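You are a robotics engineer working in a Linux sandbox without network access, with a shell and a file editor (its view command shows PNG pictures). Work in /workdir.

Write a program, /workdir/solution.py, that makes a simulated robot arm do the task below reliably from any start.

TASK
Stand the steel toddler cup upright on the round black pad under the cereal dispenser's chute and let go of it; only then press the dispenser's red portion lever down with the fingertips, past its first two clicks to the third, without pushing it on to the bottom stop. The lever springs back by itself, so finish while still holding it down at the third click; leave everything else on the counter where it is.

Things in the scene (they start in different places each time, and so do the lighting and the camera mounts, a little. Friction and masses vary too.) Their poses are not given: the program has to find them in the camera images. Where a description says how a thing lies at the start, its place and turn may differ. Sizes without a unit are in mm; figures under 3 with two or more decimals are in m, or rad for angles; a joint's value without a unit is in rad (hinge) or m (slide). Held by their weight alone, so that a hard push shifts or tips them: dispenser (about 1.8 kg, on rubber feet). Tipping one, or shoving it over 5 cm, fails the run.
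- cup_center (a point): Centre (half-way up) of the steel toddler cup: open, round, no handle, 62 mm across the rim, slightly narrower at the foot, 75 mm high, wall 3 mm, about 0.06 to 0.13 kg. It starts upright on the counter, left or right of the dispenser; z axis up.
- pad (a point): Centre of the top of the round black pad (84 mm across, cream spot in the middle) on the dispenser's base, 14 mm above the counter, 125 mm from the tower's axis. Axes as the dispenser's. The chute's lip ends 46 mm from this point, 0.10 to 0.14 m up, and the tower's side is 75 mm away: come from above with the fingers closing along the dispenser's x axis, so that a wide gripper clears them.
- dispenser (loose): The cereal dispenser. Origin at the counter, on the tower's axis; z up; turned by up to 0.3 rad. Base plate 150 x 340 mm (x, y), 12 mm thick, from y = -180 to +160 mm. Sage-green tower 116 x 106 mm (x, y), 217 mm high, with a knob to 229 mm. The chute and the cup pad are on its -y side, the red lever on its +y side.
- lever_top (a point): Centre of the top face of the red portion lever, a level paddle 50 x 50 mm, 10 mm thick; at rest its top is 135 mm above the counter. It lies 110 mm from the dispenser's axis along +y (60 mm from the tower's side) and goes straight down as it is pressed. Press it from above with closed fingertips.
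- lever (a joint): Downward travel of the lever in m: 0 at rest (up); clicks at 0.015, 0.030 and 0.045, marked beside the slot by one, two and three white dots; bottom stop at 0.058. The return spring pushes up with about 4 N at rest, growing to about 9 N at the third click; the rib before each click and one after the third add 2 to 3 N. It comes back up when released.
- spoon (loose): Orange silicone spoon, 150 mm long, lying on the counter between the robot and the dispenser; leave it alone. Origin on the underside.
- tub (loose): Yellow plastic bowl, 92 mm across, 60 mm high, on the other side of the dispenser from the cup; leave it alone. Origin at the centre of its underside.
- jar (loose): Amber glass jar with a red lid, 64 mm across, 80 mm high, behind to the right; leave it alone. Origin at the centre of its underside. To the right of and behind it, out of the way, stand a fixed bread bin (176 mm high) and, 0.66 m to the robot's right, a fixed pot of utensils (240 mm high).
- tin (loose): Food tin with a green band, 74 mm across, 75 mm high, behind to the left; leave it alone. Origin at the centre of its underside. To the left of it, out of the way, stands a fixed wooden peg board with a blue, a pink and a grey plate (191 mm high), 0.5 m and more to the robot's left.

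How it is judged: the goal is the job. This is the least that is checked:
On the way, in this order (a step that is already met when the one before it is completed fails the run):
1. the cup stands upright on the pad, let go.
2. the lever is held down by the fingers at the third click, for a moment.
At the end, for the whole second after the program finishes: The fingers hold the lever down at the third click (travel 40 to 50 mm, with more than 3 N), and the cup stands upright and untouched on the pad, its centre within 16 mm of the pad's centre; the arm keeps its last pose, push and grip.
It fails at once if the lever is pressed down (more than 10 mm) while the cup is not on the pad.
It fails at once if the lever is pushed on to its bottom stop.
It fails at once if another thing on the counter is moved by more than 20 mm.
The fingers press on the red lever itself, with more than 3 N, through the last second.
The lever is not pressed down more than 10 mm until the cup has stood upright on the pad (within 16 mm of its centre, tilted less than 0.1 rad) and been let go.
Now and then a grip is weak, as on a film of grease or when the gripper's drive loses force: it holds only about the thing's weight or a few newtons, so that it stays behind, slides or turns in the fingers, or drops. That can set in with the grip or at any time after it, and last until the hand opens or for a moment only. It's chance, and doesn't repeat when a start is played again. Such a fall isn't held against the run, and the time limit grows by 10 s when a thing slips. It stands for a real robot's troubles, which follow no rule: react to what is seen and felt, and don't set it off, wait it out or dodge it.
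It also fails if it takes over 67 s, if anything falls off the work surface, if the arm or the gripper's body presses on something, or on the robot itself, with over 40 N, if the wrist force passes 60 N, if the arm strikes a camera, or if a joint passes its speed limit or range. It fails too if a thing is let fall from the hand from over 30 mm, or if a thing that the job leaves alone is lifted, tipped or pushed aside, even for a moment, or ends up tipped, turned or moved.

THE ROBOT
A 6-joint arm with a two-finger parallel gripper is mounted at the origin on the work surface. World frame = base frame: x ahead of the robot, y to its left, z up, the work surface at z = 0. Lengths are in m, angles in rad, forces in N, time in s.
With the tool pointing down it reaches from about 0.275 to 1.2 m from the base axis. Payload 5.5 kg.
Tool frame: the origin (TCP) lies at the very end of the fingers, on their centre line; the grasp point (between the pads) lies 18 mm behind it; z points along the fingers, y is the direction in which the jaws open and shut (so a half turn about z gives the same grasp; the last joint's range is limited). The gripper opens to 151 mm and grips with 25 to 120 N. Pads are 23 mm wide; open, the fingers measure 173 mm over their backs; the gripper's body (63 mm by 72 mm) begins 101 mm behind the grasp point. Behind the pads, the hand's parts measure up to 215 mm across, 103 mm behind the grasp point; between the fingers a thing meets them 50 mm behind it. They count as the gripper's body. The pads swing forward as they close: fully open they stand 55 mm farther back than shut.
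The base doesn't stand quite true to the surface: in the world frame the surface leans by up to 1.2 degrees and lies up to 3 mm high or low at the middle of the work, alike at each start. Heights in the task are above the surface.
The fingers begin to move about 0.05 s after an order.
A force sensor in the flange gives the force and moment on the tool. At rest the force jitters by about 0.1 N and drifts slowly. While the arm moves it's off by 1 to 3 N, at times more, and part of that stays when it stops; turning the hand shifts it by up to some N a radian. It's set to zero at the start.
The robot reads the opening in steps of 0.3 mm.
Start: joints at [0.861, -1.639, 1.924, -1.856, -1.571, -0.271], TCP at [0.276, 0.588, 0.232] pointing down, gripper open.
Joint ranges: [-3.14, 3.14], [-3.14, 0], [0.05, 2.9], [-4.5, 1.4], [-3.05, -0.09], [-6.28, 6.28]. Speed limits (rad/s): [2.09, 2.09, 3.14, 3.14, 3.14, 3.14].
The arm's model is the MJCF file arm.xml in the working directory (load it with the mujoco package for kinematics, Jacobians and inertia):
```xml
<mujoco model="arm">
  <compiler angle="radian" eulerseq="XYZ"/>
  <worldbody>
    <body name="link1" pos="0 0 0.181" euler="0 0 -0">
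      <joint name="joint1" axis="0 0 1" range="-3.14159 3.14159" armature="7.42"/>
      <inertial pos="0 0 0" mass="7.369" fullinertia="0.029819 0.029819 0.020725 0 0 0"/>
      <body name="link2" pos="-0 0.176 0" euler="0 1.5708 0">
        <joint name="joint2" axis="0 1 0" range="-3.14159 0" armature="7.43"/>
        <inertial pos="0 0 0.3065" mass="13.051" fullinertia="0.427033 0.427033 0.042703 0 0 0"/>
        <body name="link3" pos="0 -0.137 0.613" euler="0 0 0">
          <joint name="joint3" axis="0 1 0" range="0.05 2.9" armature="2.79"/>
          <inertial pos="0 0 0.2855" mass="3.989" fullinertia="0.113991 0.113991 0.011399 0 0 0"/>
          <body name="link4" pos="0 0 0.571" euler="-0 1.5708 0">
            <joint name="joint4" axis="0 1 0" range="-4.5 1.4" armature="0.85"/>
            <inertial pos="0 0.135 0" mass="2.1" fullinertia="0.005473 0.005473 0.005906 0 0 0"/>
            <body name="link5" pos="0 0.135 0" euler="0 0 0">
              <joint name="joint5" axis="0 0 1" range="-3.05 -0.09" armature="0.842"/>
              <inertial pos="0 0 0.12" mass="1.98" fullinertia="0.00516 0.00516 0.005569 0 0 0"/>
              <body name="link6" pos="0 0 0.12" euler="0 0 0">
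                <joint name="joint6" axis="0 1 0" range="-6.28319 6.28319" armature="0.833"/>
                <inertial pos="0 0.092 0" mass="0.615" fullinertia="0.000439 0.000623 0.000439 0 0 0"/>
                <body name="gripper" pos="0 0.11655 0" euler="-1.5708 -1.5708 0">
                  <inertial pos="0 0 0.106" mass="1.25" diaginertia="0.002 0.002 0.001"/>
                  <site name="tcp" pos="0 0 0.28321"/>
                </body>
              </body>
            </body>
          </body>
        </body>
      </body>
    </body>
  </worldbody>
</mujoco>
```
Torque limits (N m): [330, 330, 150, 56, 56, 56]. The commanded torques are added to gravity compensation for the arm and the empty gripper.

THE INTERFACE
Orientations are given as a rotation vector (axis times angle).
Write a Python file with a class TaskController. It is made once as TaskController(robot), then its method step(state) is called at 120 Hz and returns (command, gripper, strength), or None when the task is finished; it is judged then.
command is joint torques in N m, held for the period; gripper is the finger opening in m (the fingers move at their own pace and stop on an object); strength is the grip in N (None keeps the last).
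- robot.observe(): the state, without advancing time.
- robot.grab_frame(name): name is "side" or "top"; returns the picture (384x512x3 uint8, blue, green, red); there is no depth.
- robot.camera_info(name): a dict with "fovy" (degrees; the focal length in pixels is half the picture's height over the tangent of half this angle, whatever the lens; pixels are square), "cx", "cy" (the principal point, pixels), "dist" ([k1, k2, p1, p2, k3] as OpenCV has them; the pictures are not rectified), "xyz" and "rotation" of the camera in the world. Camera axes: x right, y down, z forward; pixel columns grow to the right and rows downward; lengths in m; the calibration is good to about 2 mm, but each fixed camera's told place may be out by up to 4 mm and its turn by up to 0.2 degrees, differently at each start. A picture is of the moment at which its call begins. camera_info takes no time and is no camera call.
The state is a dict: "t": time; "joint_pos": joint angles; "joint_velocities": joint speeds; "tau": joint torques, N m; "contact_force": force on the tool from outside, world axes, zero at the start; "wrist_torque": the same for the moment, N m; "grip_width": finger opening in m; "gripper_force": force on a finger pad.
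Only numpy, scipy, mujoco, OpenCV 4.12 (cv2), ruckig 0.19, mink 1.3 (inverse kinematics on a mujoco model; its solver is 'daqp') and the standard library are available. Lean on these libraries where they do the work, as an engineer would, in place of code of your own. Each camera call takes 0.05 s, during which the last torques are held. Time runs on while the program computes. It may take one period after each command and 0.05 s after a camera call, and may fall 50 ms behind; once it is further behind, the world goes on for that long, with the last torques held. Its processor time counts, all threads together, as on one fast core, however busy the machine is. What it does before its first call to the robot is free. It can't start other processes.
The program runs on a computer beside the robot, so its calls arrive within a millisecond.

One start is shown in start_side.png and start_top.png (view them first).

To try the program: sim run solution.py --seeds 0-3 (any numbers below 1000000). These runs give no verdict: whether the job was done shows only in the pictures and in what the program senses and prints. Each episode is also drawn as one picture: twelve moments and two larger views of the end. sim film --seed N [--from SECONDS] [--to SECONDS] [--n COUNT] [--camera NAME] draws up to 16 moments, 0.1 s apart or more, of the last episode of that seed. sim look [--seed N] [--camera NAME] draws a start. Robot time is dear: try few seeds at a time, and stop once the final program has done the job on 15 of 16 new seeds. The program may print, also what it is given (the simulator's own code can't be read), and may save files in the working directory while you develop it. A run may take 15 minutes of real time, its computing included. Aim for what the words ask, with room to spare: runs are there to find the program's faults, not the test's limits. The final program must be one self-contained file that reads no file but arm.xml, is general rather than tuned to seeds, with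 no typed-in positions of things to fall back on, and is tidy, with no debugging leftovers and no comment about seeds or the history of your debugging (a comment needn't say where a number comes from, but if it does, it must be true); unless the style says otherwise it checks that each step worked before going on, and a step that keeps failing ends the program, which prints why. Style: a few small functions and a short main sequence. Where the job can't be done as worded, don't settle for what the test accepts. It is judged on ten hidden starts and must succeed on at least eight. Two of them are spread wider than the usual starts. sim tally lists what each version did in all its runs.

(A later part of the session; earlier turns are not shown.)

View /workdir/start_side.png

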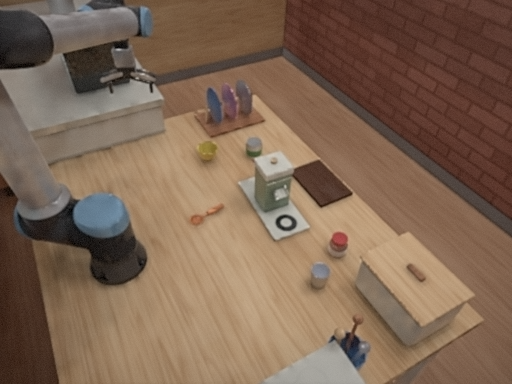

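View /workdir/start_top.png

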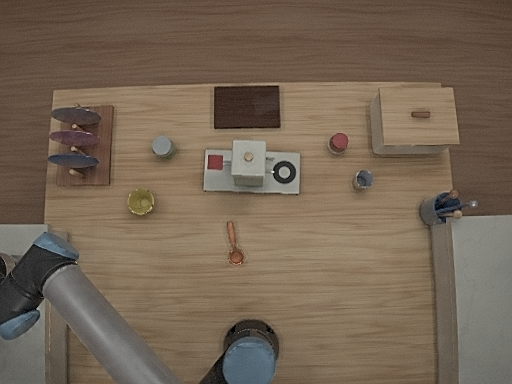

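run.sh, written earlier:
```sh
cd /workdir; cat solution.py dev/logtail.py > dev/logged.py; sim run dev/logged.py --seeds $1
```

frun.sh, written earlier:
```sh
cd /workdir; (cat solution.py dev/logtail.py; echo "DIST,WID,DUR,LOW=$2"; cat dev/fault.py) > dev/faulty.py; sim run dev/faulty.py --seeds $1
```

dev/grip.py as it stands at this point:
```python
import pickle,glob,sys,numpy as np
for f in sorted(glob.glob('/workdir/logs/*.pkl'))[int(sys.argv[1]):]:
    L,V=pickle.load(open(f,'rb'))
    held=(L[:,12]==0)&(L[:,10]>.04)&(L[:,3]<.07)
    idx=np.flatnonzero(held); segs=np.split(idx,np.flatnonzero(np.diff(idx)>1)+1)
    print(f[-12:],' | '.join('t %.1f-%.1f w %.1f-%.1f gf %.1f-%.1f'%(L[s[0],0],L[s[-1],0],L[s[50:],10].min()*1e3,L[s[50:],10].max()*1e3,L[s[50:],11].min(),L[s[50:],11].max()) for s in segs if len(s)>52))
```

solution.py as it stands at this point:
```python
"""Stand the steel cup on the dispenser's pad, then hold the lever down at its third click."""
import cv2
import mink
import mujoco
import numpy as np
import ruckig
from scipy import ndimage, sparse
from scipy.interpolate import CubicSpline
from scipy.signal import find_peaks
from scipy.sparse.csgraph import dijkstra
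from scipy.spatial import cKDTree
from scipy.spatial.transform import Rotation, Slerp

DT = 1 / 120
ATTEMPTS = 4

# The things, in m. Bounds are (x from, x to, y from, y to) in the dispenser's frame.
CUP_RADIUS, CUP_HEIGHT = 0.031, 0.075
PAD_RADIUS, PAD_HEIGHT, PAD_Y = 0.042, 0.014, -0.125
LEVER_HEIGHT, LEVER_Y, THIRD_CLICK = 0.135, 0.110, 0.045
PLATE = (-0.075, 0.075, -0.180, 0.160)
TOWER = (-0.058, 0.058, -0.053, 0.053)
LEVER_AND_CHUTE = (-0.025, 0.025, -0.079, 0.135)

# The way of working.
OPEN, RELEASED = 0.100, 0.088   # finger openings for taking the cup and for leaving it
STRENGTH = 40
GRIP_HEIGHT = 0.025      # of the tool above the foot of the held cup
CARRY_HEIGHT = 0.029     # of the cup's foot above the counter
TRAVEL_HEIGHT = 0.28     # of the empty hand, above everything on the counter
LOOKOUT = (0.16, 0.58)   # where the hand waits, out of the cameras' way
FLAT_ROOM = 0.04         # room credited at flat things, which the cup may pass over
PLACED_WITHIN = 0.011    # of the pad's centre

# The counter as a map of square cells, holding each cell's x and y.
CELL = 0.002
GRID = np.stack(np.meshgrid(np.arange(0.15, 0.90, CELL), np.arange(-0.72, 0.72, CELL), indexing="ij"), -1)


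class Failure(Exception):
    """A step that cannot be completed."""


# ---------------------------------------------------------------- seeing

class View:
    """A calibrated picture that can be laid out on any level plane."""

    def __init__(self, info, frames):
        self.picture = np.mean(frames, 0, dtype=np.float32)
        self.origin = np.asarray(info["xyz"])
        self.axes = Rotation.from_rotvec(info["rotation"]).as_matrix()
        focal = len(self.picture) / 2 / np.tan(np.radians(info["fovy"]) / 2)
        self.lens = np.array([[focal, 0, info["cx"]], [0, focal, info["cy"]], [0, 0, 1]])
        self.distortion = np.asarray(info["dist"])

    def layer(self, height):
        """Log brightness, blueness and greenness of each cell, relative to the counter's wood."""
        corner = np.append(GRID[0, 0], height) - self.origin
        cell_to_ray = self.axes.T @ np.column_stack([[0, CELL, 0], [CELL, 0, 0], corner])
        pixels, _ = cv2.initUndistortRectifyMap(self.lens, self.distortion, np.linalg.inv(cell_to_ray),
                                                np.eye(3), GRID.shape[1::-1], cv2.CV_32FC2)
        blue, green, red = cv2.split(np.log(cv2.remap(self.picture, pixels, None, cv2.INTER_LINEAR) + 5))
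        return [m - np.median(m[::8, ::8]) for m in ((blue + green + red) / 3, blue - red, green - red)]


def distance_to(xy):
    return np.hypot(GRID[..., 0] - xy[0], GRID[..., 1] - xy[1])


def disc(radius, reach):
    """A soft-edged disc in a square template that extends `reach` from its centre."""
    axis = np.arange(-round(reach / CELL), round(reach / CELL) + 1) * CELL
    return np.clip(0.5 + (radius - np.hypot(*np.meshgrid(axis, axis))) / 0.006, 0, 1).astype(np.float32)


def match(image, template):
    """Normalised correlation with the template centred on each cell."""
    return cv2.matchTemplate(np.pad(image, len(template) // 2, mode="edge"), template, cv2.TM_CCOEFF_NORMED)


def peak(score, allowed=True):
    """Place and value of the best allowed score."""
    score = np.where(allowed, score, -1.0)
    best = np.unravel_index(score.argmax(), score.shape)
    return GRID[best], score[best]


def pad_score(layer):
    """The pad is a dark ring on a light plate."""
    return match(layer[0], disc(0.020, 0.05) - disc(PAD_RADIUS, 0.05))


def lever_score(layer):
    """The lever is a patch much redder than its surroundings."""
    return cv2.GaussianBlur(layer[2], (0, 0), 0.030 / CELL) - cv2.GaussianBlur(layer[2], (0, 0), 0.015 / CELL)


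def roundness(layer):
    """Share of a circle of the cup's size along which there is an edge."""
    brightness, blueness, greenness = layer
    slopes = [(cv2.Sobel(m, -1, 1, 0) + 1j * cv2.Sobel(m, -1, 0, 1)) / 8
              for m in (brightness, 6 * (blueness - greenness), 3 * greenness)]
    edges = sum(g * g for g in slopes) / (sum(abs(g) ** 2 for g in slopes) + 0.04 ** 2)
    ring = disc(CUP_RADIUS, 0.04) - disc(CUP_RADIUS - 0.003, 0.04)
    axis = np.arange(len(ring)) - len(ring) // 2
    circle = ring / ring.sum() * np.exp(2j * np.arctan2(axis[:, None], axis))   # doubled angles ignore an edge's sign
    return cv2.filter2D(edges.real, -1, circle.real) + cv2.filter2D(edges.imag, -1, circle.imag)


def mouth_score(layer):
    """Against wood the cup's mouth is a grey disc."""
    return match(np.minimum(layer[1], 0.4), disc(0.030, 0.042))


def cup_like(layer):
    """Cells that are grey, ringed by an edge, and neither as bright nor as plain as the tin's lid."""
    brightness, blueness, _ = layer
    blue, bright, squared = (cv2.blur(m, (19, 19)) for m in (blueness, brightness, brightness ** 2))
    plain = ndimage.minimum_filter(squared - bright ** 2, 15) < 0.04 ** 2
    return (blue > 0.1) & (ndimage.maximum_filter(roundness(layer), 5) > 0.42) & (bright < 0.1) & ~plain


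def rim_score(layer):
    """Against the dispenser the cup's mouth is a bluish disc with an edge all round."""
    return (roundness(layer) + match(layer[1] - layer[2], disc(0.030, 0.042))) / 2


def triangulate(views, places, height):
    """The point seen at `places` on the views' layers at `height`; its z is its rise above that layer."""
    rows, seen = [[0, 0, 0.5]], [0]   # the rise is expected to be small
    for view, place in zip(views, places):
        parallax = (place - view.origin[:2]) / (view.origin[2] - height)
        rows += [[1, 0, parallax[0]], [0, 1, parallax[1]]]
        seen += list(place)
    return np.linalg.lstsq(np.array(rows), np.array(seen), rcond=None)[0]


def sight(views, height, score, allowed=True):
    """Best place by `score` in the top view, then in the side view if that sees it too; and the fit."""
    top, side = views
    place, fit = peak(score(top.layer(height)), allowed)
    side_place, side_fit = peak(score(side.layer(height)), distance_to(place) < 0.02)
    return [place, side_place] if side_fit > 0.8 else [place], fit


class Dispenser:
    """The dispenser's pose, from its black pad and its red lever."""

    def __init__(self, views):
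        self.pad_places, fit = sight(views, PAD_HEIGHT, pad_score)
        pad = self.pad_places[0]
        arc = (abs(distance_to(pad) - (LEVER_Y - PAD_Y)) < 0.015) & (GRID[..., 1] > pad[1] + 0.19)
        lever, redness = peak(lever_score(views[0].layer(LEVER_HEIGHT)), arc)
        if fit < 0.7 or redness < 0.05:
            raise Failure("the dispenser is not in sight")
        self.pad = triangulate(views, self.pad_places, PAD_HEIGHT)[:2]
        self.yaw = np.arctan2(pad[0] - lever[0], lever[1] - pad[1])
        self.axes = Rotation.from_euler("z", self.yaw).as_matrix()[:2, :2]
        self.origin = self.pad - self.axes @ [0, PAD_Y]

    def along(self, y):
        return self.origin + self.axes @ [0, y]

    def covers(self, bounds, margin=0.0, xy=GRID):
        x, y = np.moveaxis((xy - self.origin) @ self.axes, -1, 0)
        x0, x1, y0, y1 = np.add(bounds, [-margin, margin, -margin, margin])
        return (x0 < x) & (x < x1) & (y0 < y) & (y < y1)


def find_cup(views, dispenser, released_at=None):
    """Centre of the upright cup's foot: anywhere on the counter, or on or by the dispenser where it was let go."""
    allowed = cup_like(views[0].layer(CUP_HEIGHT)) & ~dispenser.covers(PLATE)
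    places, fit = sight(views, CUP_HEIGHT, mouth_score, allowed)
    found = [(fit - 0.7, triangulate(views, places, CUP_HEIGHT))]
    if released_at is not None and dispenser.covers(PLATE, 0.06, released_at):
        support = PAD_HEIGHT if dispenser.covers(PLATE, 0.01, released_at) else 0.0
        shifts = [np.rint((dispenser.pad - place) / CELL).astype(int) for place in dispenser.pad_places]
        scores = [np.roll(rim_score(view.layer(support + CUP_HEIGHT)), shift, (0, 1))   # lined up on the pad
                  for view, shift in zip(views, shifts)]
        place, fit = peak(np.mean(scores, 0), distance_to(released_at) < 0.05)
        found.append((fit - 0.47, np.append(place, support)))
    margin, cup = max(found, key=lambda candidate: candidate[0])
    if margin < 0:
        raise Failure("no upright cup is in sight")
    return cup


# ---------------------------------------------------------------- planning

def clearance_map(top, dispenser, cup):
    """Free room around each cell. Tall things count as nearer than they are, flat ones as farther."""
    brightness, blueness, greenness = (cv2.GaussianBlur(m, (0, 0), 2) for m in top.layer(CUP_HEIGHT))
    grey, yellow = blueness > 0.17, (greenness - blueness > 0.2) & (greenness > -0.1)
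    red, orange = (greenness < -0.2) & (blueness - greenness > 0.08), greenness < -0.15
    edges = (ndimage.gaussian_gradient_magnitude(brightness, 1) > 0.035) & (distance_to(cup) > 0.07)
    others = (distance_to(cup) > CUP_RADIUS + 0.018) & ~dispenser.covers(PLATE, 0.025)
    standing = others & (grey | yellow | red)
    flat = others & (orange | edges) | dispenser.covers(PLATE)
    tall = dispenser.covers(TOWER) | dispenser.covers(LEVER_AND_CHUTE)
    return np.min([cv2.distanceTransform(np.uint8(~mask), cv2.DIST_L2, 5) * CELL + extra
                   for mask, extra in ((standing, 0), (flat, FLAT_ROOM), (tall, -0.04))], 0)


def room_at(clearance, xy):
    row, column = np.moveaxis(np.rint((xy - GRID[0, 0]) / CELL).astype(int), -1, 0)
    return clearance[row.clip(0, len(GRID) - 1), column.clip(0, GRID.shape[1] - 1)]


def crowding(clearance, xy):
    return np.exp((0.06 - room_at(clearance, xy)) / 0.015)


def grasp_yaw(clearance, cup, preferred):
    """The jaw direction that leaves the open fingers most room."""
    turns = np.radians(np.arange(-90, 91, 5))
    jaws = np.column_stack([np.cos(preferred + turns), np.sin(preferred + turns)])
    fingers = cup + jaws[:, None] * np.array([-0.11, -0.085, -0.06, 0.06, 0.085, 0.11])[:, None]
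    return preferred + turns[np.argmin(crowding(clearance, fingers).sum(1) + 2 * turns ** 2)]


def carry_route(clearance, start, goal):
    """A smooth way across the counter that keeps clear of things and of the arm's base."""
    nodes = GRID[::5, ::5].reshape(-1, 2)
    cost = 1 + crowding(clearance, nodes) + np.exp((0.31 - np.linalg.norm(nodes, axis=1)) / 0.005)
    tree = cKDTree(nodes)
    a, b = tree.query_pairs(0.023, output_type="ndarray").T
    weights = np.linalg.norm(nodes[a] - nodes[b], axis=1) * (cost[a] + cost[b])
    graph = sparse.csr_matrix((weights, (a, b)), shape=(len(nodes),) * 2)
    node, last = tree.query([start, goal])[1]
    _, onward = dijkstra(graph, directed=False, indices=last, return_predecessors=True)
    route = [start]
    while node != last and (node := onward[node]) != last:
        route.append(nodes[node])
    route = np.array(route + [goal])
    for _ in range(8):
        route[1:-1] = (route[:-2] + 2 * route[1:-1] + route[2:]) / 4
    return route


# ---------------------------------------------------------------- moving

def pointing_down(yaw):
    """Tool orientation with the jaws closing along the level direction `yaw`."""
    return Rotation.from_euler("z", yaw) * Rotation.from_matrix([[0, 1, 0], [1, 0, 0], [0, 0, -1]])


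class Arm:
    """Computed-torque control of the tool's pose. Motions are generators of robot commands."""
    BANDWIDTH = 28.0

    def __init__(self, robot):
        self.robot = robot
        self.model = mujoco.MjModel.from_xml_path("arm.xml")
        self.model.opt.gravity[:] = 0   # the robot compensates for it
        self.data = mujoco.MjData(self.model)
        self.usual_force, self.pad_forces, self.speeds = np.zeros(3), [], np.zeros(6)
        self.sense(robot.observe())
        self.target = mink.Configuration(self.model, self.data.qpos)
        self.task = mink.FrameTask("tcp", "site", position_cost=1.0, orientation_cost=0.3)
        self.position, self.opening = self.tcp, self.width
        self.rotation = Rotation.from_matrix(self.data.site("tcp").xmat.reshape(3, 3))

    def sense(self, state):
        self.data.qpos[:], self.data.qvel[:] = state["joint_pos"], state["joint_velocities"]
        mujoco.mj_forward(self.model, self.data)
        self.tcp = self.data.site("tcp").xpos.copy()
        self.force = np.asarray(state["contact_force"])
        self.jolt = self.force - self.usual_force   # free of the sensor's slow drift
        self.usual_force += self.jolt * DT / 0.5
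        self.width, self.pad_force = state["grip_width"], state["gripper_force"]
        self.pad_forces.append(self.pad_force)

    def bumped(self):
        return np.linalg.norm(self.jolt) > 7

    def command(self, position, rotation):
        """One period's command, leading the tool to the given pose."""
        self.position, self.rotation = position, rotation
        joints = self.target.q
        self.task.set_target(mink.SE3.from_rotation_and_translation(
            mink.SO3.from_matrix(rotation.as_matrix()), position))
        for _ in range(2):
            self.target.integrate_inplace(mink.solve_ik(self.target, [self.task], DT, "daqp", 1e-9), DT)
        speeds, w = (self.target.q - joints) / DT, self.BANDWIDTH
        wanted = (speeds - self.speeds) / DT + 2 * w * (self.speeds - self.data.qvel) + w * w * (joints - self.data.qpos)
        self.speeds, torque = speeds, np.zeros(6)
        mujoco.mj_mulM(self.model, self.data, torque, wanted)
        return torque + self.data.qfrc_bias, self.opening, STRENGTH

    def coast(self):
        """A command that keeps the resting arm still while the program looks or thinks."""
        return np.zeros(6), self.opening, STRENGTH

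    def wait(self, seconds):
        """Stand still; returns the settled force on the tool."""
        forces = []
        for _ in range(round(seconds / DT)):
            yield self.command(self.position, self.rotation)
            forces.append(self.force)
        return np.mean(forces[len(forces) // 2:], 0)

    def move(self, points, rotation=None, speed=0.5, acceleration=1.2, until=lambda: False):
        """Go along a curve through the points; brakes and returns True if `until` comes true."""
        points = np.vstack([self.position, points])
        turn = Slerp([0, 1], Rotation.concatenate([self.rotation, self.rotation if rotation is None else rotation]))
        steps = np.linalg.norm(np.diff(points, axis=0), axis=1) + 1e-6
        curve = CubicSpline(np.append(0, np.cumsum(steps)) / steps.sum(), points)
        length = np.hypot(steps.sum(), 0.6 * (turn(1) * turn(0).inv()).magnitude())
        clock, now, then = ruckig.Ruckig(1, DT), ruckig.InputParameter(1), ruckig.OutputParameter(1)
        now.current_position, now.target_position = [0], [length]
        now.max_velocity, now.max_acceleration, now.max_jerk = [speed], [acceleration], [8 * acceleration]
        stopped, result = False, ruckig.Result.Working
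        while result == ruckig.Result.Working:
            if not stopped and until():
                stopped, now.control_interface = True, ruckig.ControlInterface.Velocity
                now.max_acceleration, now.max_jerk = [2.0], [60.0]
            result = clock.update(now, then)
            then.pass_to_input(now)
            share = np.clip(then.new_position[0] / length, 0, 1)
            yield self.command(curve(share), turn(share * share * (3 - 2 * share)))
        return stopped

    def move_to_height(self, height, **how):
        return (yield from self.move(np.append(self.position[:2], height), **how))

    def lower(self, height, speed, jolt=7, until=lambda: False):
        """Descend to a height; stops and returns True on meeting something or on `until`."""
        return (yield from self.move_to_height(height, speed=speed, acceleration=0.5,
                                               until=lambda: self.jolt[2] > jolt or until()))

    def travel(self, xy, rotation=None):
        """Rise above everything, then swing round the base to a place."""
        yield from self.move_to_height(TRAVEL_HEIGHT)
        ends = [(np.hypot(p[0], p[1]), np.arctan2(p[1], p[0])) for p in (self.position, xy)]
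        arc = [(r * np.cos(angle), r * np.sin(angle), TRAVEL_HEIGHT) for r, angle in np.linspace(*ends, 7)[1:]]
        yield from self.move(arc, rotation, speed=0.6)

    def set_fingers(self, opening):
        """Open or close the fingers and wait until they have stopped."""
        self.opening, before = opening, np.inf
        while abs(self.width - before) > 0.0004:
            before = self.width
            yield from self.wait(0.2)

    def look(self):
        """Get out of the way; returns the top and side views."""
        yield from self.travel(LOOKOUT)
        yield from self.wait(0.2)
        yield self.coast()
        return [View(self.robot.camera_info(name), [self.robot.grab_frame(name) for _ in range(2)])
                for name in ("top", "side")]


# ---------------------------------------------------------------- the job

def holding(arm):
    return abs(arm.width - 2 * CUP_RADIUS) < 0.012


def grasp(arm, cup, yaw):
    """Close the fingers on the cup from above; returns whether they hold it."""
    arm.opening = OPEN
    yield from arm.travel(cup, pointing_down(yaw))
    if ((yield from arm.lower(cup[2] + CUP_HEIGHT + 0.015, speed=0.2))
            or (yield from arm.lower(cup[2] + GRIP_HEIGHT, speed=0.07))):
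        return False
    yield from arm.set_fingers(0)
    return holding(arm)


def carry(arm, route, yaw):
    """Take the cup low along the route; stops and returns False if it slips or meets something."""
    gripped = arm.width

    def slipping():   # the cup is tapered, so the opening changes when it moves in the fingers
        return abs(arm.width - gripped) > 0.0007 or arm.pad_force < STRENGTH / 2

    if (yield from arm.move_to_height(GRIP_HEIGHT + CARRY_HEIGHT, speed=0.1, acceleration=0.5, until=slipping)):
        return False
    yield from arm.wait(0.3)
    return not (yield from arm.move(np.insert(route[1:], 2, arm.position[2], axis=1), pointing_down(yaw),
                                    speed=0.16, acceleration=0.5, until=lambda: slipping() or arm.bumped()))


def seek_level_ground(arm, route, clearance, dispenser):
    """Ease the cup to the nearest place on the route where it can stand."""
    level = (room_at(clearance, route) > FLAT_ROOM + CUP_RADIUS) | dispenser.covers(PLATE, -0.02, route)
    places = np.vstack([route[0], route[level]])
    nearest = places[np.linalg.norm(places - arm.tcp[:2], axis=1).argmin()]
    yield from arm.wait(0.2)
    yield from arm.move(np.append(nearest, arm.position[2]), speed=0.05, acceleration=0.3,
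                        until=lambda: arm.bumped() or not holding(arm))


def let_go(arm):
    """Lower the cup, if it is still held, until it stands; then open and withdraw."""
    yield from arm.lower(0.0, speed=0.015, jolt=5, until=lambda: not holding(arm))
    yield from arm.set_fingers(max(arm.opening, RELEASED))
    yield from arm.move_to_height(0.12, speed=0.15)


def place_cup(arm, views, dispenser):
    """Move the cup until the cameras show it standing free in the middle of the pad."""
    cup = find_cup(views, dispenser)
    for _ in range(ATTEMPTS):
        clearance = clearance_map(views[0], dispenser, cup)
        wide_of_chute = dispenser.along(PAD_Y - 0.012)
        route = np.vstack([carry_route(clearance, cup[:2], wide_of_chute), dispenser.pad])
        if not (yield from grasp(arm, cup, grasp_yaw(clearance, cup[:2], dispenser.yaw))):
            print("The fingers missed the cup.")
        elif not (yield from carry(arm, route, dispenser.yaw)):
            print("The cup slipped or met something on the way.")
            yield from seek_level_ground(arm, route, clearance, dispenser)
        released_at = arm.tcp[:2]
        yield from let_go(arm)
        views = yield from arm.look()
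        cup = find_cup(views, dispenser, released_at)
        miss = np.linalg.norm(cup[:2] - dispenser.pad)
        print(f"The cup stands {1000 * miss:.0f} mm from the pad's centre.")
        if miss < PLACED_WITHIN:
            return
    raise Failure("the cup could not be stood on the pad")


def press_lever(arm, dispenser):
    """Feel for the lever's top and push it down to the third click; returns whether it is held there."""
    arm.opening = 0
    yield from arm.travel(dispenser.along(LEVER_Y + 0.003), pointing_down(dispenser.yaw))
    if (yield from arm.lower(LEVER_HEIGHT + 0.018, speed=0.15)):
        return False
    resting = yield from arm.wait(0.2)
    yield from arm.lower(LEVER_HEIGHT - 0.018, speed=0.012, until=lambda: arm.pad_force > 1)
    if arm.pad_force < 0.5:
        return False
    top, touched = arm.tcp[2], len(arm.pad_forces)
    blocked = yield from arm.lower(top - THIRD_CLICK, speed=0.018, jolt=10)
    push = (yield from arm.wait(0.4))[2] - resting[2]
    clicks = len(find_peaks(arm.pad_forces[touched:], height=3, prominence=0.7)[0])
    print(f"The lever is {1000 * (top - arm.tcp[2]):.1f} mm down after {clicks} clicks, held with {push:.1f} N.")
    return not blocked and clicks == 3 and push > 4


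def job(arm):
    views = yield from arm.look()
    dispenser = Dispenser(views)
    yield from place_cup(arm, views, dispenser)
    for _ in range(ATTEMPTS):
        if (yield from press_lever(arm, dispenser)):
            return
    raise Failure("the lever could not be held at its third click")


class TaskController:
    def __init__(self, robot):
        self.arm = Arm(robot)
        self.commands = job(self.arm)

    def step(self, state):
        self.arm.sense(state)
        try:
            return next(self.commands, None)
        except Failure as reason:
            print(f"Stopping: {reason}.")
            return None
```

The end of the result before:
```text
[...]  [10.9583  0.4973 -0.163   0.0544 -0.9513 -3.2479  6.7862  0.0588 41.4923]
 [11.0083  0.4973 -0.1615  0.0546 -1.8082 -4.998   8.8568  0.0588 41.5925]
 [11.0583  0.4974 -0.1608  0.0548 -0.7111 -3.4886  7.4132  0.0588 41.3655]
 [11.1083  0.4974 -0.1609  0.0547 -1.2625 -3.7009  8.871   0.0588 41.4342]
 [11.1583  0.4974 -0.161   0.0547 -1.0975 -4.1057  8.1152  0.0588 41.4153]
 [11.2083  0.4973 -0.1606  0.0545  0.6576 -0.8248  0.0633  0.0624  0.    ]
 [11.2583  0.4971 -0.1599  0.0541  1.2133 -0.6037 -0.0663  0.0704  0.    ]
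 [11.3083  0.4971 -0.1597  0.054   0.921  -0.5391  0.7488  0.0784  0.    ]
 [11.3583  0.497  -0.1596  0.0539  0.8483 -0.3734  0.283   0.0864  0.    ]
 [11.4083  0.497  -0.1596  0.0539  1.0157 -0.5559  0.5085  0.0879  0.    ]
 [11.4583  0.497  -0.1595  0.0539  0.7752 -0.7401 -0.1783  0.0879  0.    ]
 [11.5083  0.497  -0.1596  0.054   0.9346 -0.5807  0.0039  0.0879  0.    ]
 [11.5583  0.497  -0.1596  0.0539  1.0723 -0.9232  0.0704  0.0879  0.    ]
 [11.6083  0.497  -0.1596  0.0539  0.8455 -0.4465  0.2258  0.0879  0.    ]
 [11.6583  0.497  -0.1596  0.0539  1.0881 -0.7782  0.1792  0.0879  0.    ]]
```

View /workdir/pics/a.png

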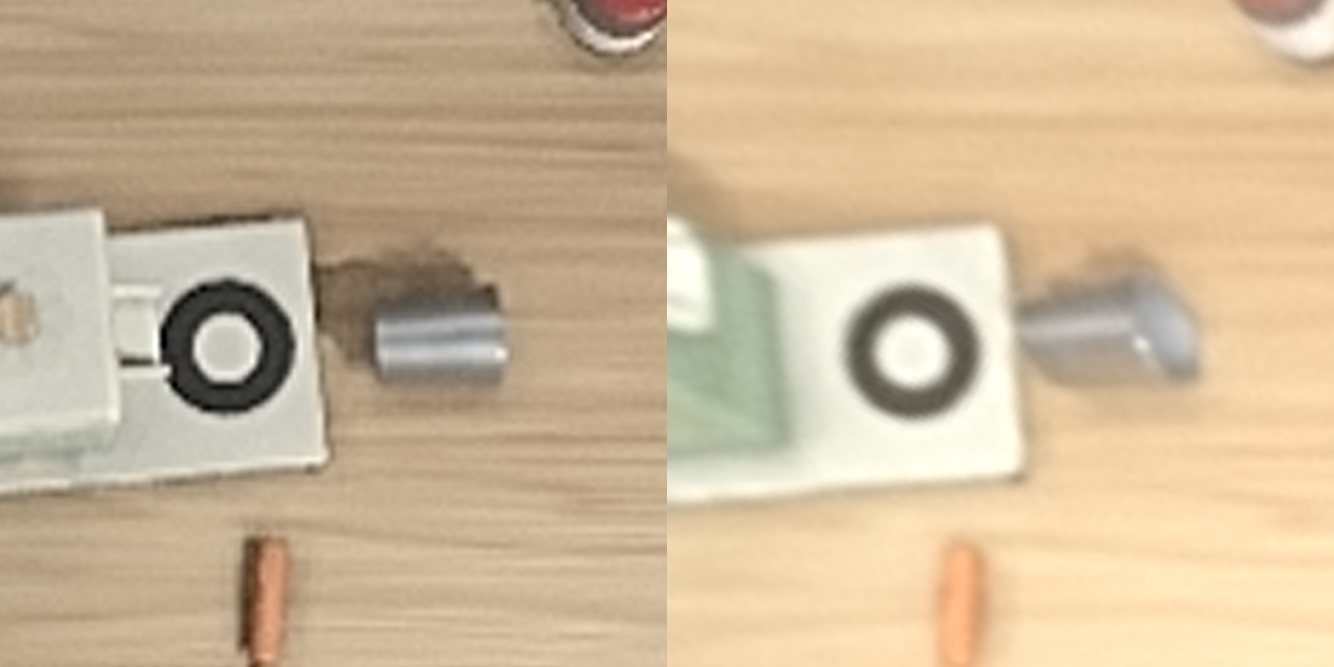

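```bash
cd /workdir; python - <<'E'
s=open('solution.py').read()
a=s.index("def seek_level_ground"); b=s.index("def let_go")
s=s[:a]+'''def seek_level_ground(arm, route, clearance, dispenser):
    """Unless it is well over the plate, ease the cup to the nearest bare counter on the route."""
    yield from arm.wait(0.2)
    if dispenser.covers(PLATE, -0.02, arm.tcp[:2]):
        return
    places = np.vstack([route[0], route[room_at(clearance, route) > FLAT_ROOM + CUP_RADIUS]])
    nearest = places[np.linalg.norm(places - arm.tcp[:2], axis=1).argmin()]
    yield from arm.move_to_height(arm.position[2] + 0.006, speed=0.05)   # off whatever it has settled on
    yield from arm.move(np.append(nearest, arm.position[2]), speed=0.05, acceleration=0.3,
                        until=lambda: arm.bumped() or not holding(arm))


'''+s[b:]
open('solution.py','w').write(s)
E
for a in "22 0.07,0.066,0.08,0.053" "25 0.085,0.066,0.08,0.053"; do sh dev/frun.sh $a | grep -v -e '^1 run' -e printed; done; sim tally | tail -3
```

```text
seed 22: ran (40.02 s, 0.33 s of it while the program computed)
  peaks (forces smoothed over 0.04 s; joint_speed as a share of its limit): {'wrist_N': 11.99, 'joint_speed': 0.57}
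    FAULT at 10.4333 [ 0.49509807 -0.17488318  0.0539395 ]
    The cup slipped or met something on the way.
    The cup stands 91 mm from the pad's centre.
    The cup stands 5 mm from the pad's centre.
    The lever is 44.4 mm down after 3 clicks, held with 8.7 N.
    /workdir/logs/1799221466928614451.pkl
seed 22 drawn, picture: /workdir/pics/film_56_22.png
seed 25: ran (46.96 s, 0.23 s of it while the program computed)
  peaks (forces smoothed over 0.04 s; joint_speed as a share of its limit): {'wrist_N': 12.04, 'joint_speed': 0.55}
    FAULT at 12.45 [ 0.53280691 -0.31018574  0.05391081]
    The cup slipped or met something on the way.
    The cup stands 166 mm from the pad's centre.
    The cup stands 7 mm from the pad's centre.
    The lever is 44.5 mm down after 3 clicks, held with 9.2 N.
    /workdir/logs/1799221507702863535.pkl
seed 25 drawn, picture: /workdir/pics/film_57_25.png
version 16, dev/faulty.py: 1 runs, on seeds 22; peak wrist force 12 N, highest fall 6 mm, largest shift of a thing to be left alone 0 mm
version 17, dev/faulty.py: 1 runs, on seeds 25; peak wrist force 12 N, highest fall 10 mm, largest shift of a thing to be left alone 0 mm
The program as it stands hasn't run.
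```

```bash
cd /workdir; sed -i 's/arm.move_to_height(0.12, speed=0.15)/arm.move_to_height(arm.position[2] + CUP_HEIGHT, speed=0.15)/' solution.py; python - <<'E'
import pickle,glob,numpy as np
from scipy.signal import find_peaks
H=[];P=[];X=[];D=[]
for f in sorted(glob.glob('logs/*.pkl'))[2:]:
    L,_=pickle.load(open(f,'rb')); m=(L[:,10]<.001)&(L[:,11]>0)&(L[:,3]>.08)
    if m.sum()<100: continue
    g=L[m,11]; z=L[m,3]; i,p=find_peaks(g,prominence=.01); o=np.argsort(-p['prominences']); top=np.sort(o[:3])
    H.append(g[i[top]]);P.append(p['prominences'][top]);X.append(p['prominences'][o[3]] if len(o)>3 else 0);D.append([*(z[0]-z[i[top]]),z[0]-z[-1],z[0]])
print(len(H),'heights',np.min(H,0),'prom',np.min(P,0),'spurious',max(X),'depths',np.min(D,0),np.max(D,0))
E
sed -n '/^def roundness/,/^def triang/p;/^def find_cup/,/^# ----/p;/- the job/,$p' solution.py; wc -l solution.py; awk 'length>120' solution.py; python -m pyflakes solution.py
```

```text
29 heights [4.35134347 4.89028898 5.58766366] prom [2.08450712 1.87277637 1.79061367] spurious 1.084161830370931 depths [0.00300158 0.01818881 0.03316359 0.04453062 0.13667761] [0.00339337 0.01849506 0.03359418 0.04485402 0.14138198]
def roundness(layer):
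    """Share of a circle of the cup's size along which there is an edge."""
    brightness, blueness, greenness = layer
    slopes = [(cv2.Sobel(m, -1, 1, 0) + 1j * cv2.Sobel(m, -1, 0, 1)) / 8
              for m in (brightness, 6 * (blueness - greenness), 3 * greenness)]
    edges = sum(g * g for g in slopes) / (sum(abs(g) ** 2 for g in slopes) + 0.04 ** 2)
    ring = disc(CUP_RADIUS, 0.04) - disc(CUP_RADIUS - 0.003, 0.04)
    axis = np.arange(len(ring)) - len(ring) // 2
    circle = ring / ring.sum() * np.exp(2j * np.arctan2(axis[:, None], axis))   # doubled angles ignore an edge's sign
    return cv2.filter2D(edges.real, -1, circle.real) + cv2.filter2D(edges.imag, -1, circle.imag)


def mouth_score(layer):
    """Against wood the cup's mouth is a grey disc."""
    return match(np.minimum(layer[1], 0.4), disc(0.030, 0.042))


def cup_like(layer):
    """Cells that are grey, ringed by an edge, and neither as bright nor as plain as the tin's lid."""
    brightness, blueness, _ = layer
    blue, bright, squared = (cv2.blur(m, (19, 19)) for m in (blueness, brightness, brightness ** 2))
    plain = ndimage.minimum_filter(squared - bright ** 2, 15) < 0.04 ** 2
    return (blue > 0.1) & (ndimage.maximum_filter(roundness(layer), 5) > 0.42) & (bright < 0.1) & ~plain


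def rim_score(layer):
    """Against the dispenser the cup's mouth is a bluish disc with an edge all round."""
    return (roundness(layer) + match(layer[1] - layer[2], disc(0.030, 0.042))) / 2


def triangulate(views, places, height):
def find_cup(views, dispenser, released_at=None):
    """Centre of the upright cup's foot: anywhere on the counter, or on or by the dispenser where it was let go."""
    allowed = cup_like(views[0].layer(CUP_HEIGHT)) & ~dispenser.covers(PLATE)
    places, fit = sight(views, CUP_HEIGHT, mouth_score, allowed)
    found = [(fit - 0.7, triangulate(views, places, CUP_HEIGHT))]
    if released_at is not None and dispenser.covers(PLATE, 0.06, released_at):
        support = PAD_HEIGHT if dispenser.covers(PLATE, 0.01, released_at) else 0.0
        shifts = [np.rint((dispenser.pad - place) / CELL).astype(int) for place in dispenser.pad_places]
        scores = [np.roll(rim_score(view.layer(support + CUP_HEIGHT)), shift, (0, 1))   # lined up on the pad
                  for view, shift in zip(views, shifts)]
        place, fit = peak(np.mean(scores, 0), distance_to(released_at) < 0.05)
        found.append((fit - 0.47, np.append(place, support)))
    margin, cup = max(found, key=lambda candidate: candidate[0])
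    if margin < 0:
        raise Failure("no upright cup is in sight")
    return cup


# ---------------------------------------------------------------- planning
# ---------------------------------------------------------------- the job

def holding(arm):
    return abs(arm.width - 2 * CUP_RADIUS) < 0.012


def grasp(arm, cup, yaw):
    """Close the fingers on the cup from above; returns whether they hold it."""
    arm.opening = OPEN
    yield from arm.travel(cup, pointing_down(yaw))
    if ((yield from arm.lower(cup[2] + CUP_HEIGHT + 0.015, speed=0.2))
            or (yield from arm.lower(cup[2] + GRIP_HEIGHT, speed=0.07))):
        return False
    yield from arm.set_fingers(0)
    return holding(arm)


def carry(arm, route, yaw):
    """Take the cup low along the route; stops and returns False if it slips or meets something."""
    gripped = arm.width

    def slipping():   # the cup is tapered, so the opening changes when it moves in the fingers
        return abs(arm.width - gripped) > 0.0007 or arm.pad_force < STRENGTH / 2

    if (yield from arm.move_to_height(GRIP_HEIGHT + CARRY_HEIGHT, speed=0.1, acceleration=0.5, until=slipping)):
        return False
    yield from arm.wait(0.3)
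    return not (yield from arm.move(np.insert(route[1:], 2, arm.position[2], axis=1), pointing_down(yaw),
                                    speed=0.16, acceleration=0.5, until=lambda: slipping() or arm.bumped()))


def seek_level_ground(arm, route, clearance, dispenser):
    """Unless it is well over the plate, ease the cup to the nearest bare counter on the route."""
    yield from arm.wait(0.2)
    if dispenser.covers(PLATE, -0.02, arm.tcp[:2]):
        return
    places = np.vstack([route[0], route[room_at(clearance, route) > FLAT_ROOM + CUP_RADIUS]])
    nearest = places[np.linalg.norm(places - arm.tcp[:2], axis=1).argmin()]
    yield from arm.move_to_height(arm.position[2] + 0.006, speed=0.05)   # off whatever it has settled on
    yield from arm.move(np.append(nearest, arm.position[2]), speed=0.05, acceleration=0.3,
                        until=lambda: arm.bumped() or not holding(arm))


def let_go(arm):
    """Lower the cup, if it is still held, until it stands; then open and withdraw."""
    yield from arm.lower(0.0, speed=0.015, jolt=5, until=lambda: not holding(arm))
    yield from arm.set_fingers(max(arm.opening, RELEASED))
    yield from arm.move_to_height(arm.position[2] + CUP_HEIGHT, speed=0.15)


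def place_cup(arm, views, dispenser):
    """Move the cup until the cameras show it standing free in the middle of the pad."""
    cup = find_cup(views, dispenser)
    for _ in range(ATTEMPTS):
        clearance = clearance_map(views[0], dispenser, cup)
        wide_of_chute = dispenser.along(PAD_Y - 0.012)
        route = np.vstack([carry_route(clearance, cup[:2], wide_of_chute), dispenser.pad])
        if not (yield from grasp(arm, cup, grasp_yaw(clearance, cup[:2], dispenser.yaw))):
            print("The fingers missed the cup.")
        elif not (yield from carry(arm, route, dispenser.yaw)):
            print("The cup slipped or met something on the way.")
            yield from seek_level_ground(arm, route, clearance, dispenser)
        released_at = arm.tcp[:2]
        yield from let_go(arm)
        views = yield from arm.look()
        cup = find_cup(views, dispenser, released_at)
        miss = np.linalg.norm(cup[:2] - dispenser.pad)
        print(f"The cup stands {1000 * miss:.0f} mm from the pad's centre.")
        if miss < PLACED_WITHIN:
            return
    raise Failure("the cup could not be stood on the pad")


def press_lever(arm, dispenser):
    """Feel for the lever's top and push it down to the third click; returns whether it is held there."""
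    arm.opening = 0
    yield from arm.travel(dispenser.along(LEVER_Y + 0.003), pointing_down(dispenser.yaw))
    if (yield from arm.lower(LEVER_HEIGHT + 0.018, speed=0.15)):
        return False
    resting = yield from arm.wait(0.2)
    yield from arm.lower(LEVER_HEIGHT - 0.018, speed=0.012, until=lambda: arm.pad_force > 1)
    if arm.pad_force < 0.5:
        return False
    top, touched = arm.tcp[2], len(arm.pad_forces)
    blocked = yield from arm.lower(top - THIRD_CLICK, speed=0.018, jolt=10)
    push = (yield from arm.wait(0.4))[2] - resting[2]
    clicks = len(find_peaks(arm.pad_forces[touched:], height=3, prominence=0.7)[0])
    print(f"The lever is {1000 * (top - arm.tcp[2]):.1f} mm down after {clicks} clicks, held with {push:.1f} N.")
    return not blocked and clicks == 3 and push > 4


def job(arm):
    views = yield from arm.look()
    dispenser = Dispenser(views)
    yield from place_cup(arm, views, dispenser)
    for _ in range(ATTEMPTS):
        if (yield from press_lever(arm, dispenser)):
            return
    raise Failure("the lever could not be held at its third click")


class TaskController:
    def __init__(self, robot):
        self.arm = Arm(robot)
        self.commands = job(self.arm)

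    def step(self, state):
        self.arm.sense(state)
        try:
            return next(self.commands, None)
        except Failure as reason:
            print(f"Stopping: {reason}.")
            return None
467 solution.py
        wanted = (speeds - self.speeds) / DT + 2 * w * (self.speeds - self.data.qvel) + w * w * (joints - self.data.qpos)
```

```bash
cd /workdir; python - <<'E'
s=open('solution.py').read()
s=s.replace('''        wanted = (speeds - self.speeds) / DT + 2 * w * (self.speeds - self.data.qvel) + w * w * (joints - self.data.qpos)
''','''        correction = 2 * w * (self.speeds - self.data.qvel) + w * w * (joints - self.data.qpos)
        wanted = (speeds - self.speeds) / DT + correction
''')
open('solution.py','w').write(s)
E
sim run solution.py --seeds 5000-5007 | grep -v printed
```

```text
seed 5000: ran (24.93 s, 0.21 s of it while the program computed)
  peaks (forces smoothed over 0.04 s; joint_speed as a share of its limit): {'wrist_N': 11.5, 'joint_speed': 0.63}
    The cup stands 2 mm from the pad's centre.
    The lever is 44.5 mm down after 3 clicks, held with 8.4 N.
seed 5001: ran (27.37 s, 0.21 s of it while the program computed)
  peaks (forces smoothed over 0.04 s; joint_speed as a share of its limit): {'wrist_N': 11.78, 'joint_speed': 0.53}
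    The cup stands 7 mm from the pad's centre.
    The lever is 44.3 mm down after 3 clicks, held with 8.7 N.
seed 5002: ran (25.89 s, 0.19 s of it while the program computed)
  peaks (forces smoothed over 0.04 s; joint_speed as a share of its limit): {'wrist_N': 11.42, 'joint_speed': 0.55}
    The cup stands 3 mm from the pad's centre.
    The lever is 44.4 mm down after 3 clicks, held with 8.7 N.
seed 5003: ran (28.61 s, 0.2 s of it while the program computed)
  peaks (forces smoothed over 0.04 s; joint_speed as a share of its limit): {'wrist_N': 11.52, 'joint_speed': 0.55}
    The cup stands 4 mm from the pad's centre.
    The lever is 44.4 mm down after 3 clicks, held with 8.0 N.
seed 5004: ran (26.57 s, 0.19 s of it while the program computed)
  peaks (forces smoothed over 0.04 s; joint_speed as a share of its limit): {'wrist_N': 11.26, 'joint_speed': 0.61}
    The cup stands 4 mm from the pad's centre.
    The lever is 44.4 mm down after 3 clicks, held with 9.0 N.
seed 5005: ran (27.72 s, 0.19 s of it while the program computed)
  peaks (forces smoothed over 0.04 s; joint_speed as a share of its limit): {'wrist_N': 11.53, 'joint_speed': 0.6}
    The cup stands 7 mm from the pad's centre.
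    The lever is 44.4 mm down after 3 clicks, held with 8.6 N.
seed 5006: ran (27.65 s, 0.17 s of it while the program computed)
  peaks (forces smoothed over 0.04 s; joint_speed as a share of its limit): {'wrist_N': 11.47, 'joint_speed': 0.53}
    The cup stands 5 mm from the pad's centre.
    The lever is 44.4 mm down after 3 clicks, held with 8.2 N.
seed 5007: ran (44.79 s, 0.31 s of it while the program computed)
  peaks (forces smoothed over 0.04 s; joint_speed as a share of its limit): {'wrist_N': 12.07, 'joint_speed': 0.5}
    The cup slipped or met something on the way.
    The cup stands 93 mm from the pad's centre.
    The cup stands 4 mm from the pad's centre.
    The lever is 44.5 mm down after 3 clicks, held with 8.2 N.
seed 5000 drawn, picture: /workdir/pics/film_65_5000.png
seed 5001 drawn, picture: /workdir/pics/film_65_5001.png
seed 5002 drawn, picture: /workdir/pics/film_65_5002.png
seed 5003 drawn, picture: /workdir/pics/film_65_5003.png
seed 5004 drawn, picture: /workdir/pics/film_65_5004.png
seed 5005 drawn, picture: /workdir/pics/film_65_5005.png
seed 5006 drawn, picture: /workdir/pics/film_65_5006.png
seed 5007 drawn, picture: /workdir/pics/film_65_5007.png
8 run
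```

```bash
cd /workdir; sim run solution.py --seeds 5008-5015 | grep -v printed; sim tally | tail -2; python - <<'E'
import cv2,glob,numpy as np
o=[]
for s in range(5000,5016):
    im=cv2.imread(sorted(glob.glob(f'pics/film_*_{s}.png'))[-1]); c=cv2.resize(im[760:1060,780:1100],None,fx=1.3,fy=1.3,interpolation=cv2.INTER_CUBIC); cv2.putText(c,str(s),(5,20),0,.7,(255,255,255),2); o.append(c)
cv2.imwrite('pics/m.png',np.vstack([np.hstack(o[k:k+4]) for k in range(0,16,4)]))
E
```

View /workdir/pics/m.png

View /workdir/pics/film_65_5007.png

```text
seed 5008: ran (26.23 s, 0.21 s of it while the program computed)
  peaks (forces smoothed over 0.04 s; joint_speed as a share of its limit): {'wrist_N': 11.29, 'joint_speed': 0.5}
    The cup stands 6 mm from the pad's centre.
    The lever is 44.4 mm down after 3 clicks, held with 8.1 N.
seed 5009: ran (26.21 s, 0.2 s of it while the program computed)
  peaks (forces smoothed over 0.04 s; joint_speed as a share of its limit): {'wrist_N': 11.8, 'joint_speed': 0.52}
    The cup stands 3 mm from the pad's centre.
    The lever is 44.4 mm down after 3 clicks, held with 8.7 N.
seed 5010: ran (27.82 s, 0.2 s of it while the program computed)
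  peaks (forces smoothed over 0.04 s; joint_speed as a share of its limit): {'wrist_N': 11.59, 'joint_speed': 0.5}
    The cup stands 7 mm from the pad's centre.
    The lever is 44.4 mm down after 3 clicks, held with 8.4 N.
seed 5011: ran (37.61 s, 0.27 s of it while the program computed)
  peaks (forces smoothed over 0.04 s; joint_speed as a share of its limit): {'wrist_N': 12.04, 'joint_speed': 0.53}
    The cup slipped or met something on the way.
    The cup stands 546 mm from the pad's centre.
    The cup stands 4 mm from the pad's centre.
    The lever is 44.4 mm down after 3 clicks, held with 8.2 N.
seed 5012: ran (26.08 s, 0.19 s of it while the program computed)
  peaks (forces smoothed over 0.04 s; joint_speed as a share of its limit): {'wrist_N': 11.43, 'joint_speed': 0.54}
    The cup stands 5 mm from the pad's centre.
    The lever is 44.5 mm down after 3 clicks, held with 9.5 N.
seed 5013: ran (27.92 s, 0.17 s of it while the program computed)
  peaks (forces smoothed over 0.04 s; joint_speed as a share of its limit): {'wrist_N': 11.45, 'joint_speed': 0.49}
    The cup stands 3 mm from the pad's centre.
    The lever is 44.3 mm down after 3 clicks, held with 8.5 N.
seed 5014: ran (26.22 s, 0.2 s of it while the program computed)
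  peaks (forces smoothed over 0.04 s; joint_speed as a share of its limit): {'wrist_N': 11.72, 'joint_speed': 0.58}
    The cup stands 6 mm from the pad's centre.
    The lever is 44.5 mm down after 3 clicks, held with 9.0 N.
seed 5015: ran (27.57 s, 0.2 s of it while the program computed)
  peaks (forces smoothed over 0.04 s; joint_speed as a share of its limit): {'wrist_N': 11.56, 'joint_speed': 0.54}
    The cup stands 3 mm from the pad's centre.
    The lever is 44.4 mm down after 3 clicks, held with 8.3 N.
seed 5008 drawn, picture: /workdir/pics/film_73_5008.png
seed 5009 drawn, picture: /workdir/pics/film_73_5009.png
seed 5010 drawn, picture: /workdir/pics/film_73_5010.png
seed 5011 drawn, picture: /workdir/pics/film_73_5011.png
seed 5012 drawn, picture: /workdir/pics/film_73_5012.png
seed 5013 drawn, picture: /workdir/pics/film_73_5013.png
seed 5014 drawn, picture: /workdir/pics/film_73_5014.png
seed 5015 drawn, picture: /workdir/pics/film_73_5015.png
8 run
version 17, dev/faulty.py: 1 runs, on seeds 25; peak wrist force 12 N, highest fall 10 mm, largest shift of a thing to be left alone 0 mm
version 18, solution.py as it stands: 16 runs, on seeds 5000-5015; peak wrist force 12 N, highest fall 0 mm, largest shift of a thing to be left alone 0 mm
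```

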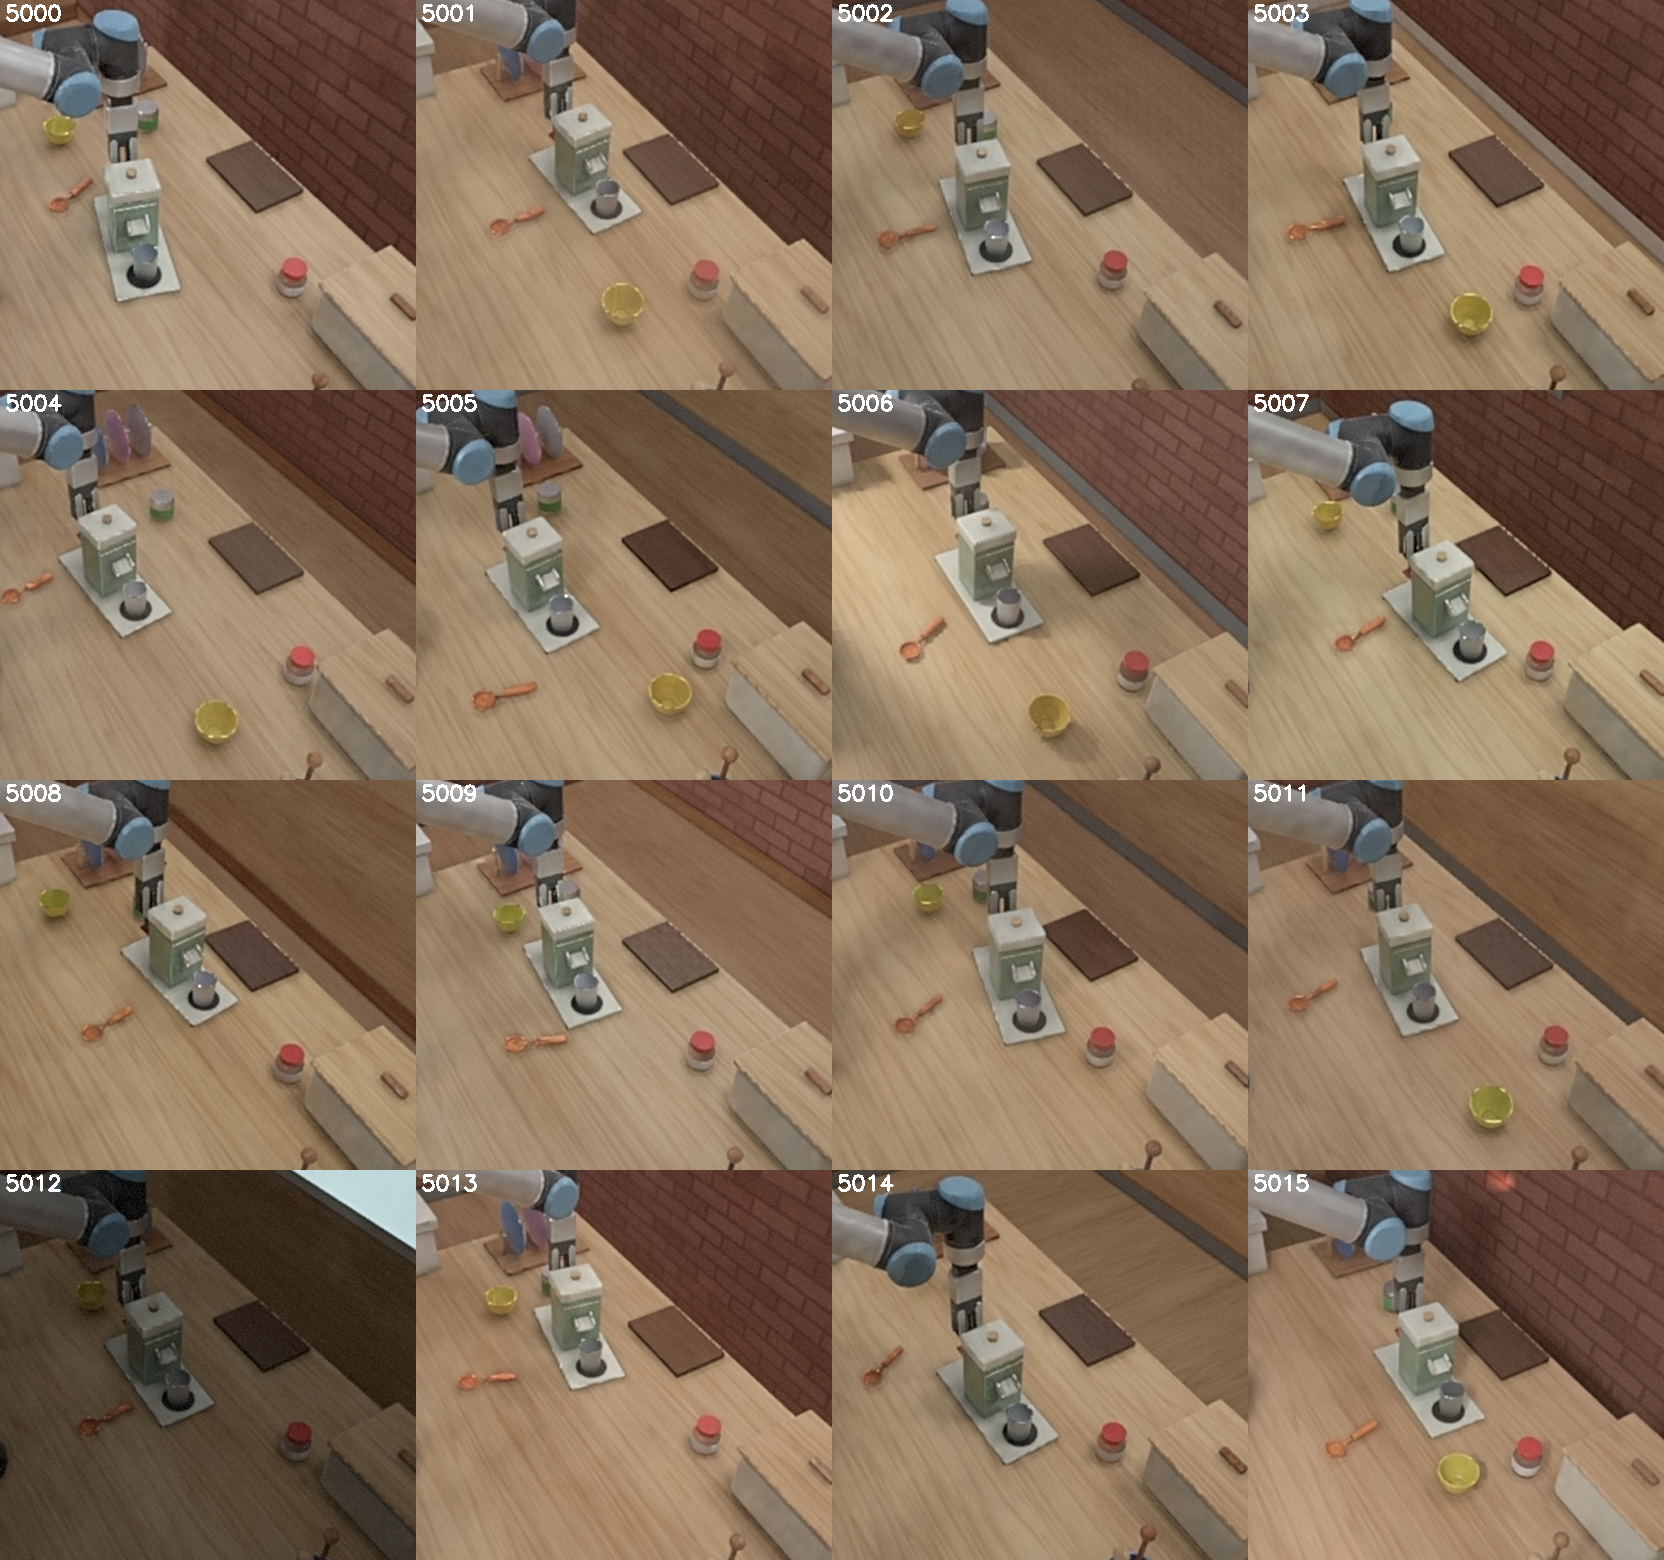

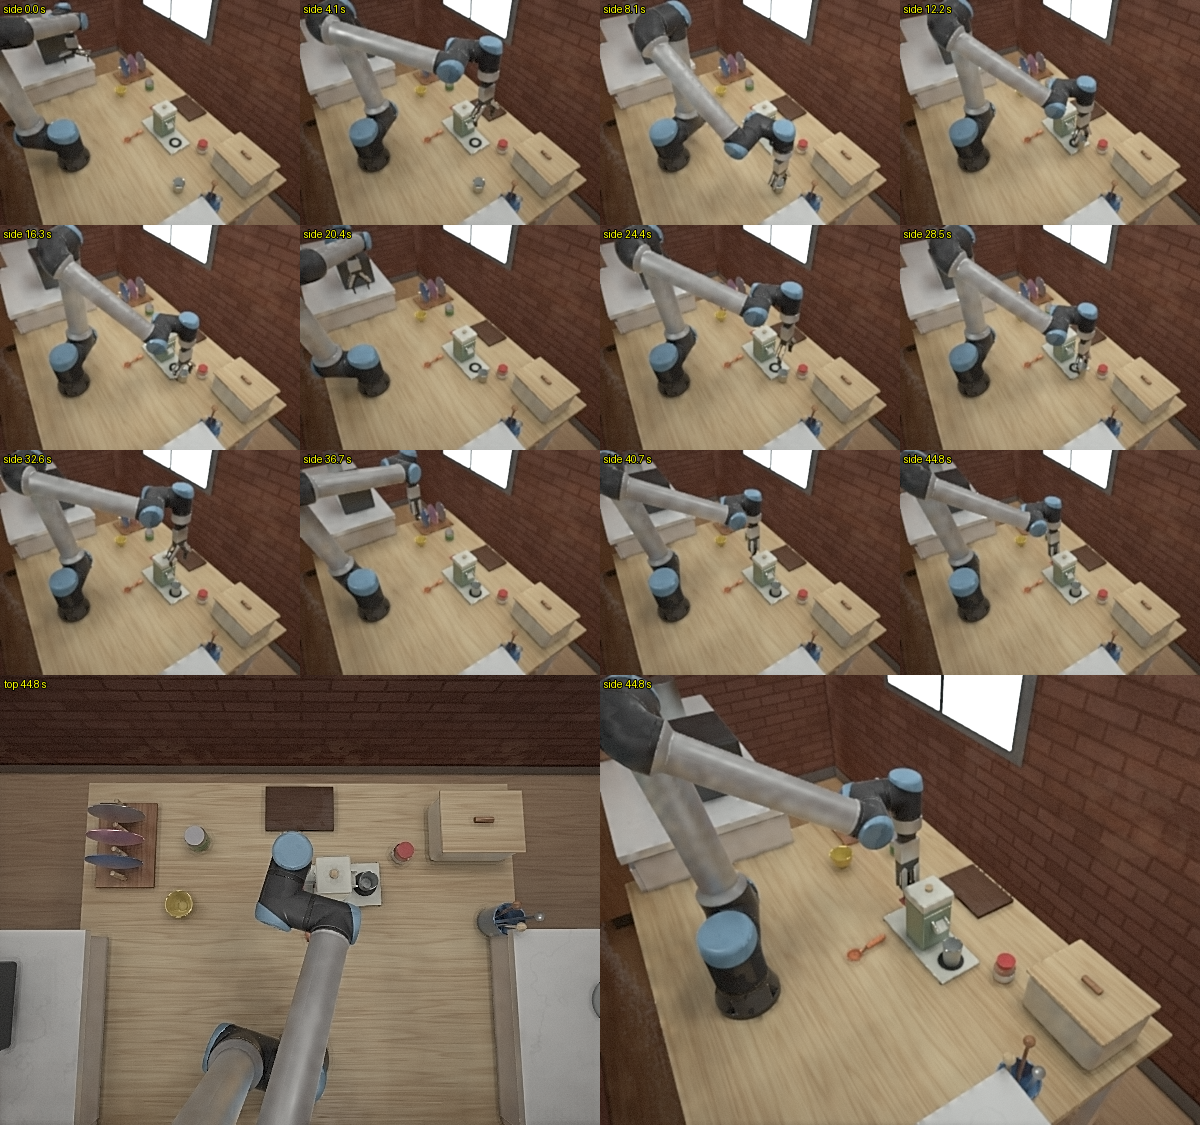

